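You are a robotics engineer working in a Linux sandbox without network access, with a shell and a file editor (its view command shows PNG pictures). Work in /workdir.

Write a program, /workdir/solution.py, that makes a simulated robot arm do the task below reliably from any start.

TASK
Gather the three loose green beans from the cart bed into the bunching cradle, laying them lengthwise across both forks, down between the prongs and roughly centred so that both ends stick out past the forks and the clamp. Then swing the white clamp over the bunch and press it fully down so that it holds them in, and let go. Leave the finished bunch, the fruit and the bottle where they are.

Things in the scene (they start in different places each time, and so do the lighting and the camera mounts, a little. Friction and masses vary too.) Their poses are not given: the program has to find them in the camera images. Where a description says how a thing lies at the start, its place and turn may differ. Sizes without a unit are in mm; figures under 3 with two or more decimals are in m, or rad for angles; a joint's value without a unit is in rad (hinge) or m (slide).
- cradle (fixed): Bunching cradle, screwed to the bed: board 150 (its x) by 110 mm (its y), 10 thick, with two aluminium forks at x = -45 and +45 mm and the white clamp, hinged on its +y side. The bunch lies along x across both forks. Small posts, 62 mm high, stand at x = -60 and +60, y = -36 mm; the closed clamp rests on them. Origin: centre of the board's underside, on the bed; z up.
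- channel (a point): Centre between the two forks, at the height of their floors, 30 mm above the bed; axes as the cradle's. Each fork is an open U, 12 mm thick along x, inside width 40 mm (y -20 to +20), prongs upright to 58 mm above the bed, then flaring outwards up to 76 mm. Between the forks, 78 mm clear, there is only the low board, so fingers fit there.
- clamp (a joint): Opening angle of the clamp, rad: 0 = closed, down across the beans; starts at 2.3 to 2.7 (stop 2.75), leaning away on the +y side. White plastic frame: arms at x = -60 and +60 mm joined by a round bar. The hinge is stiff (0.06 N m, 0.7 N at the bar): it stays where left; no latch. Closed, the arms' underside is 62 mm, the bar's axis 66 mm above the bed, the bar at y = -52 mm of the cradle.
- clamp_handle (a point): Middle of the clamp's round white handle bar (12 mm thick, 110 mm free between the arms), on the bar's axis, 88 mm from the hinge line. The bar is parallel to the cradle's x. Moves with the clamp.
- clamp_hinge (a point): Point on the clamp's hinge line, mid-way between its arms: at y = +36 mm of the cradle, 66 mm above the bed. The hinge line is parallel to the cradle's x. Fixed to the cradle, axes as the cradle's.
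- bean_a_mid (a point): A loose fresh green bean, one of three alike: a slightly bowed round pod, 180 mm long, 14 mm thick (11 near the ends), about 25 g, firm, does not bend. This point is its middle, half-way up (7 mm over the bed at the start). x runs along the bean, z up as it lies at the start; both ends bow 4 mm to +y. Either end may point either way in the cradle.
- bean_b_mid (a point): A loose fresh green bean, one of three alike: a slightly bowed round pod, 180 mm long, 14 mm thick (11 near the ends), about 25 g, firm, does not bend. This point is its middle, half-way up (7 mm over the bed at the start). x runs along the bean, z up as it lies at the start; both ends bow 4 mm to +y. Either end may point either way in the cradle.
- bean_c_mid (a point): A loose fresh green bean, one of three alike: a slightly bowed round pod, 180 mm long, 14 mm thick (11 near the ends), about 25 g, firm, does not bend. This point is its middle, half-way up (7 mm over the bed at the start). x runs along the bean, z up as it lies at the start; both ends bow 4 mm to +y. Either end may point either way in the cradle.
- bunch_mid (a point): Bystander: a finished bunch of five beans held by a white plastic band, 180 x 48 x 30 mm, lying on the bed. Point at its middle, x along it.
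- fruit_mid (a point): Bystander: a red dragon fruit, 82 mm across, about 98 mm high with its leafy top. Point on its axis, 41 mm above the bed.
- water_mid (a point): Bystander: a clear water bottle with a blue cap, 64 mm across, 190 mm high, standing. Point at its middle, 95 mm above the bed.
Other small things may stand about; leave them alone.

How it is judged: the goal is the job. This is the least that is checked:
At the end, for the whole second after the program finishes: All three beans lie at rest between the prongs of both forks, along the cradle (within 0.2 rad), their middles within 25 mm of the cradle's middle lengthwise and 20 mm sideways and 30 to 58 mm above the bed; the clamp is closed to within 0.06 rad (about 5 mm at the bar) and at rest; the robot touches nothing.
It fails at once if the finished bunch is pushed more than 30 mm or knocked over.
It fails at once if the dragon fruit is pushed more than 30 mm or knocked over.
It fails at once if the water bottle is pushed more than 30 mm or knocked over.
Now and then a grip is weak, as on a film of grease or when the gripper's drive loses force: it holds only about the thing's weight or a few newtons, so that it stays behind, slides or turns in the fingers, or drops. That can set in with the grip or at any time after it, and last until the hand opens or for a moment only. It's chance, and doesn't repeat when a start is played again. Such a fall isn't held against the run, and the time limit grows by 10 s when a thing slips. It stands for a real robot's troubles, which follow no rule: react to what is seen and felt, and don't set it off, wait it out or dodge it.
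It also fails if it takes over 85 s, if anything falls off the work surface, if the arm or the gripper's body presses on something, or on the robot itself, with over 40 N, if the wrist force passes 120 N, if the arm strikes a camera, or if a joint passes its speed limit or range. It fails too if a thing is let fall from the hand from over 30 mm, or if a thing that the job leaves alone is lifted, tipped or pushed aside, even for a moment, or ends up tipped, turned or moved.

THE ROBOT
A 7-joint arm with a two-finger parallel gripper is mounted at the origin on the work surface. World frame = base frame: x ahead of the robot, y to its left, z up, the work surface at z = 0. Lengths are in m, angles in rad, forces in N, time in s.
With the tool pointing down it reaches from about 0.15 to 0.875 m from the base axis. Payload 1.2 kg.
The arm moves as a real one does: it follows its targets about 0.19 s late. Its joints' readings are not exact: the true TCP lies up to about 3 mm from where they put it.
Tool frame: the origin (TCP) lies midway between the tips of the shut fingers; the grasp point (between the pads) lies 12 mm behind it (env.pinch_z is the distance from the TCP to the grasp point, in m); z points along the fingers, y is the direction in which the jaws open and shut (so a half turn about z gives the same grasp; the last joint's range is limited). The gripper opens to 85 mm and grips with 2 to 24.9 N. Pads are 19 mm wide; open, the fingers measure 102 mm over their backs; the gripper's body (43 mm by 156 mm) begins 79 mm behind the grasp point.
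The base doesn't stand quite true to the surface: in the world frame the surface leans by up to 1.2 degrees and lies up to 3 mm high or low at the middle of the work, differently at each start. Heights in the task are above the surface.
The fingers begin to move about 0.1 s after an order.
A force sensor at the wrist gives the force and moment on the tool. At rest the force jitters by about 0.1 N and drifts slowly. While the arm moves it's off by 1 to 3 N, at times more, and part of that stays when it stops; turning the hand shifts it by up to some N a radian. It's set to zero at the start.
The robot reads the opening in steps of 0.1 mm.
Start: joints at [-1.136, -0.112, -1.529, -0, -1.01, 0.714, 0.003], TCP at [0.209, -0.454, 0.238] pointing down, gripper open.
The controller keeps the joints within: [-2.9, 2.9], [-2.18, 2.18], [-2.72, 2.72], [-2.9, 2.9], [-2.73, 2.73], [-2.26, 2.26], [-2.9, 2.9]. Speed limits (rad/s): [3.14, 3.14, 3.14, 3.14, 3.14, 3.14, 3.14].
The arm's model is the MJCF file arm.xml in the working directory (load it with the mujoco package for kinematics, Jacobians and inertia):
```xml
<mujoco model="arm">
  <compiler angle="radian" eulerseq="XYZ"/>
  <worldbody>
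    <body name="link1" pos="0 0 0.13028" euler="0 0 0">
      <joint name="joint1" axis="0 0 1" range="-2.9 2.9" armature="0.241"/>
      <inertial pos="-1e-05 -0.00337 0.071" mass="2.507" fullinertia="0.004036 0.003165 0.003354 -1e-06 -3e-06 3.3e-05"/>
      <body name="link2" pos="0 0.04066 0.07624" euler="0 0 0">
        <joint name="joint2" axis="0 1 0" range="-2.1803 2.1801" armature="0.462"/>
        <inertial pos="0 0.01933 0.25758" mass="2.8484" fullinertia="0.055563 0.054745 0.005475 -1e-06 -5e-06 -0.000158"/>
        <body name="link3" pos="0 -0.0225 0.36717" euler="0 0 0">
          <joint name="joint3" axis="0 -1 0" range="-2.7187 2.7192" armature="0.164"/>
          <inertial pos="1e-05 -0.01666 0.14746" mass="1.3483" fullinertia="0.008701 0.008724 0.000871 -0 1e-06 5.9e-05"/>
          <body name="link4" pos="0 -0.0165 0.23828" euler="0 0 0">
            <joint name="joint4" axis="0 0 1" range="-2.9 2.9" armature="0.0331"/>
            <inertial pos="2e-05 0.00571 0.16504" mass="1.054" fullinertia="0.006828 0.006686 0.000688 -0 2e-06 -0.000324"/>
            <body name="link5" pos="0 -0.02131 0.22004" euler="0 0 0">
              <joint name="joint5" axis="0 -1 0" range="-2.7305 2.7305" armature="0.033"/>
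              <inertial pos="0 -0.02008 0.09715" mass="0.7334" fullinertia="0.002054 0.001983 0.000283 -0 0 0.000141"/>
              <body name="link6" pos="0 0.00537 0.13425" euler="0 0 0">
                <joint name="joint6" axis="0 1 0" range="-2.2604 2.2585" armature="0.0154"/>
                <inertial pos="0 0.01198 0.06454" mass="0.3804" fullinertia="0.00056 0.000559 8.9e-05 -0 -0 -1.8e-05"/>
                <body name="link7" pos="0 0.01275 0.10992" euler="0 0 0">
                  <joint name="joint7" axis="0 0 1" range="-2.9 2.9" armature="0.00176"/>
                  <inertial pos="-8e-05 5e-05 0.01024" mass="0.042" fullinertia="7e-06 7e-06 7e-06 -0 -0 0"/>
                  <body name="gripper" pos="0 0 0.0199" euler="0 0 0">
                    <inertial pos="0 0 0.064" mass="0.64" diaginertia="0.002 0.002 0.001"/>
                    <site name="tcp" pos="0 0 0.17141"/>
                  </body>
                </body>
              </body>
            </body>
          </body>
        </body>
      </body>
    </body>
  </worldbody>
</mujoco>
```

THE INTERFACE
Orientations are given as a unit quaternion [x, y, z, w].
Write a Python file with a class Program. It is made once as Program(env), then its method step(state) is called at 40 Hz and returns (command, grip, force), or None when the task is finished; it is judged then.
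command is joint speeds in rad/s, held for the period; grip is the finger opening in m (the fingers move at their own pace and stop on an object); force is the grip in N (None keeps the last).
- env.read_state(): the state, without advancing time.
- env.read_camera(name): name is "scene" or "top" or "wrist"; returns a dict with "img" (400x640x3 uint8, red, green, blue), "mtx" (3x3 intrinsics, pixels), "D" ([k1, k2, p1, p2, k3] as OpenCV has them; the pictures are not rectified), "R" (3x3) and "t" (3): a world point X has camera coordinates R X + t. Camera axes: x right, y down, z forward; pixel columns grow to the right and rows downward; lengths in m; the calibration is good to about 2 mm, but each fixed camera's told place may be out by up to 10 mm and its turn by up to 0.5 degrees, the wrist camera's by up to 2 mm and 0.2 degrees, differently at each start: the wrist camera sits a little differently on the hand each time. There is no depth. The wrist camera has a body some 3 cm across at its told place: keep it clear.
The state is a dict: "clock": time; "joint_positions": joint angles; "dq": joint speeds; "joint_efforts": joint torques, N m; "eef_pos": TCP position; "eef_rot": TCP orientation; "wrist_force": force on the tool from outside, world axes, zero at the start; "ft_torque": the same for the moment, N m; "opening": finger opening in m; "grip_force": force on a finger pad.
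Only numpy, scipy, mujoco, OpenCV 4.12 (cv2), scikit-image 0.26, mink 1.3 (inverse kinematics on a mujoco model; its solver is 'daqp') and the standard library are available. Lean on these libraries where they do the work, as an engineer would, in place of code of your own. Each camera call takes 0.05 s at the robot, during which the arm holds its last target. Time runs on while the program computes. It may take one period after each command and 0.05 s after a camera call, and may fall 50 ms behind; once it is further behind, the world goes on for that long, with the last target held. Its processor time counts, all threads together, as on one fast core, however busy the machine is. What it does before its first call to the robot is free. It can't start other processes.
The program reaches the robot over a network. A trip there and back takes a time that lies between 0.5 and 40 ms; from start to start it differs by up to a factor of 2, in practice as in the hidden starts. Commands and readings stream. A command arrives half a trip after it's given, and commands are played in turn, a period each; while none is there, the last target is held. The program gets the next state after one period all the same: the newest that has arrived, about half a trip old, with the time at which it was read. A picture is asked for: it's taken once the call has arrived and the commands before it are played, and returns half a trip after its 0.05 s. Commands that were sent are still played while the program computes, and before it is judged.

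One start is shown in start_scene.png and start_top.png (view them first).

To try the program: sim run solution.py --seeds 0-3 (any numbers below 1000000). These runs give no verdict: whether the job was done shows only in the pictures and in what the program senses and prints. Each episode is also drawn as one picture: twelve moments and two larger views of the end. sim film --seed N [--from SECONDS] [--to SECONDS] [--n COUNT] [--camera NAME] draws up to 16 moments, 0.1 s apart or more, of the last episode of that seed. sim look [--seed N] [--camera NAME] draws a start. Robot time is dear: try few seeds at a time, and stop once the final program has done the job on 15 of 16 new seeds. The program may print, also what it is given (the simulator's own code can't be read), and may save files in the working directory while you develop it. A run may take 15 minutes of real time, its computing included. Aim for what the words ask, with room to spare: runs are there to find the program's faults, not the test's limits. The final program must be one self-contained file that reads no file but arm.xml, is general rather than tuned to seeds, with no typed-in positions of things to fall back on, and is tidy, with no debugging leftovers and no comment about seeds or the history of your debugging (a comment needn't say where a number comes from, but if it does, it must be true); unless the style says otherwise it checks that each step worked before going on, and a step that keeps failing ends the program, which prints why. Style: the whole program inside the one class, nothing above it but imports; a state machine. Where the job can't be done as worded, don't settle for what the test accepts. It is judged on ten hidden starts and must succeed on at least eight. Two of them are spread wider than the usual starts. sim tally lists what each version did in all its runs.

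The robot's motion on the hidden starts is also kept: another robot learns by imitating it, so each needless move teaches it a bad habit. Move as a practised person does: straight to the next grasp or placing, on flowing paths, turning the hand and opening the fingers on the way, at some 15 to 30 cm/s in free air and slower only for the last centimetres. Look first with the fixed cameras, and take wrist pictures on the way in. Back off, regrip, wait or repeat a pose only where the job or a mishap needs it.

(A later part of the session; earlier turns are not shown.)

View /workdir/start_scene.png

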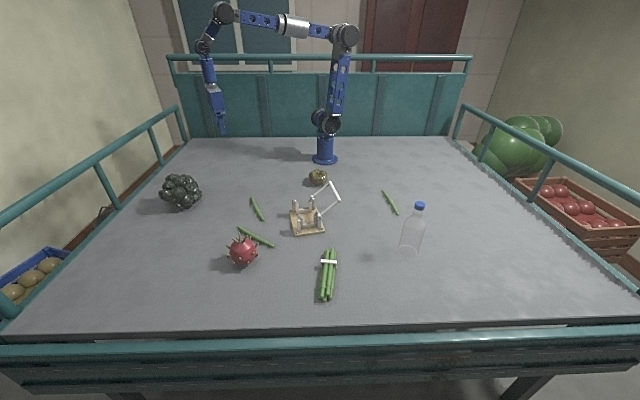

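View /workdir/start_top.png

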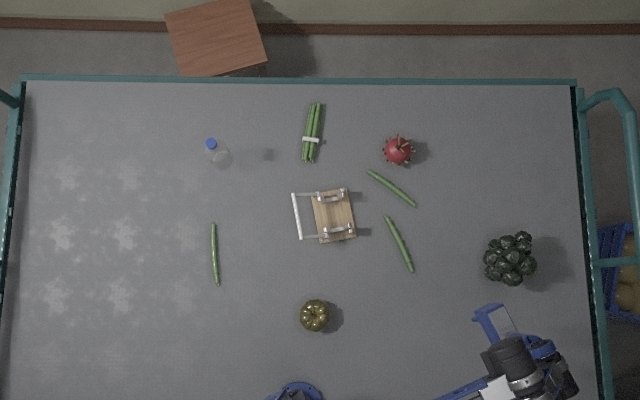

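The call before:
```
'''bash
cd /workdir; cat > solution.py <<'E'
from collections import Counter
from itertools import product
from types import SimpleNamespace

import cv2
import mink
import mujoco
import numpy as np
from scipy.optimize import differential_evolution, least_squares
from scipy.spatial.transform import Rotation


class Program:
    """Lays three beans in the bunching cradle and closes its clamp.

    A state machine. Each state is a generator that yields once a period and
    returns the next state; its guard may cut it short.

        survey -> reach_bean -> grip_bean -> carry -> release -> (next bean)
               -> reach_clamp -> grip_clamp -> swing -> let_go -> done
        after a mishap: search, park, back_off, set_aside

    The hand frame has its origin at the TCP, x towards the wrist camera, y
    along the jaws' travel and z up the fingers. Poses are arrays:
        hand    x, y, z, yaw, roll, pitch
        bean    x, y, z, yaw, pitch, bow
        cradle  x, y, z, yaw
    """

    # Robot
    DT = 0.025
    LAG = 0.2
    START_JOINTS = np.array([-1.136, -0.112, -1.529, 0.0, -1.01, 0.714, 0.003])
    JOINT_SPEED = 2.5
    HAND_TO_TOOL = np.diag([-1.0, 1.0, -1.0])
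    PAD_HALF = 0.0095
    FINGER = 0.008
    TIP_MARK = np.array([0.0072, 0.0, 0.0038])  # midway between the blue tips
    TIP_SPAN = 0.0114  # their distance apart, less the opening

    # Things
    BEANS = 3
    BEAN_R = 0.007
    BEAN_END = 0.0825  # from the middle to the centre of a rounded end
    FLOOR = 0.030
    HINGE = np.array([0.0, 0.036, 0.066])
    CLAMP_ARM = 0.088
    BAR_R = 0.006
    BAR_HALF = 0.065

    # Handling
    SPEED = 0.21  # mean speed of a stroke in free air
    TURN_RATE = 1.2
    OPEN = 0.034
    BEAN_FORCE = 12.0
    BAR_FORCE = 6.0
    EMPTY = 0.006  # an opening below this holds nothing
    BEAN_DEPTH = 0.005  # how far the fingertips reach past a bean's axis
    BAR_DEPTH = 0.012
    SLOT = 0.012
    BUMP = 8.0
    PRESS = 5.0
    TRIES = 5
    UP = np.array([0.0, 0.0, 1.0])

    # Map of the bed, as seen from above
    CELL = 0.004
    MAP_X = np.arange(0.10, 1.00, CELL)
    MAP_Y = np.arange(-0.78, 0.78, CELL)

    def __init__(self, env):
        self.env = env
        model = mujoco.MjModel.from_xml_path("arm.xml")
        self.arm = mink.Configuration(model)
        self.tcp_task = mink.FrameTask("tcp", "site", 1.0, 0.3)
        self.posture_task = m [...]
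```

View /workdir/pics/a.png

```text
0 0.19 reach_bean [ 0.6503  0.0363  0.     -0.3402] 2.63 2 [-0.1 -0.8  0.4] 26 [ 0.576  -0.384   0.002  -2.2907  0.      0.    ]
1 0.08 reach_bean [0.6273 0.0727 0.     0.3244] 2.37 2 [ 2.  -0.6 -0.5] 50 [ 0.52   -0.408   0.002  -1.5053  0.      0.    ]
2 0.09 reach_bean [ 0.6309 -0.0017  0.     -0.2727] 2.57 2 [ 0.1 -0.9 -0.4] 26 [ 0.56   -0.268   0.002  -0.4581  0.      0.    ]
3 0.08 reach_bean [ 0.5472 -0.0005  0.      0.081 ] 2.39 2 [0.4 0.2 0.5] 25 [ 0.528  -0.436   0.002  -0.9163  0.      0.    ]
4 0.07 reach_bean [ 0.6432 -0.1191  0.     -0.2873] 2.55 2 [ 0.6  1.  -1.3] 33 [ 0.468  -0.42    0.002  -1.4399  0.      0.    ]
5 0.07 reach_bean [ 0.6501 -0.0446  0.     -0.1633] 2.31 2 [0.  1.9 0.1] 43 [ 0.492  -0.46    0.002  -0.7199  0.      0.    ]
6 0.08 reach_bean [ 0.4877  0.0356  0.     -0.0875] 2.75 2 [-0.3 -0.1  1.5] 35 [ 0.408  -0.168   0.002  -1.7017  0.      0.    ]
7 0.07 reach_bean [ 0.5647  0.1115  0.     -0.1836] 2.43 2 [1.1 0.3 0.3] 33 [ 0.424 -0.416  0.002 -0.589  0.     0.   ]
8 0.08 reach_bean [0.5612 0.0227 0.     0.2283] 2.75 2 [ 1.1 -0.2  0.4] 26 [ 0.508  -0.316   0.002  -1.3744  0.      0.    ]
9 0.07 reach_bean [ 0.6604 -0.0714  0.      0.1983] 2.65 2 [-0.4  0.2  0.4] 33 [ 0.408  -0.472   0.002   0.4581  0.      0.    ]
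10 0.08 reach_bean [ 0.6589  0.0791  0.     -0.2456] 2.51 2 [ 1.8 -0.6 -1.2] 26 [ 0.436  -0.296   0.002  -0.7199  0.      0.    ]
11 0.07 reach_bean [ 0.4919  0.0866  0.     -0.3255] 2.39 2 [-0.1 -1.  -1. ] 25 [ 0.4    -0.44    0.002  -0.9817  0.      0.    ]
```

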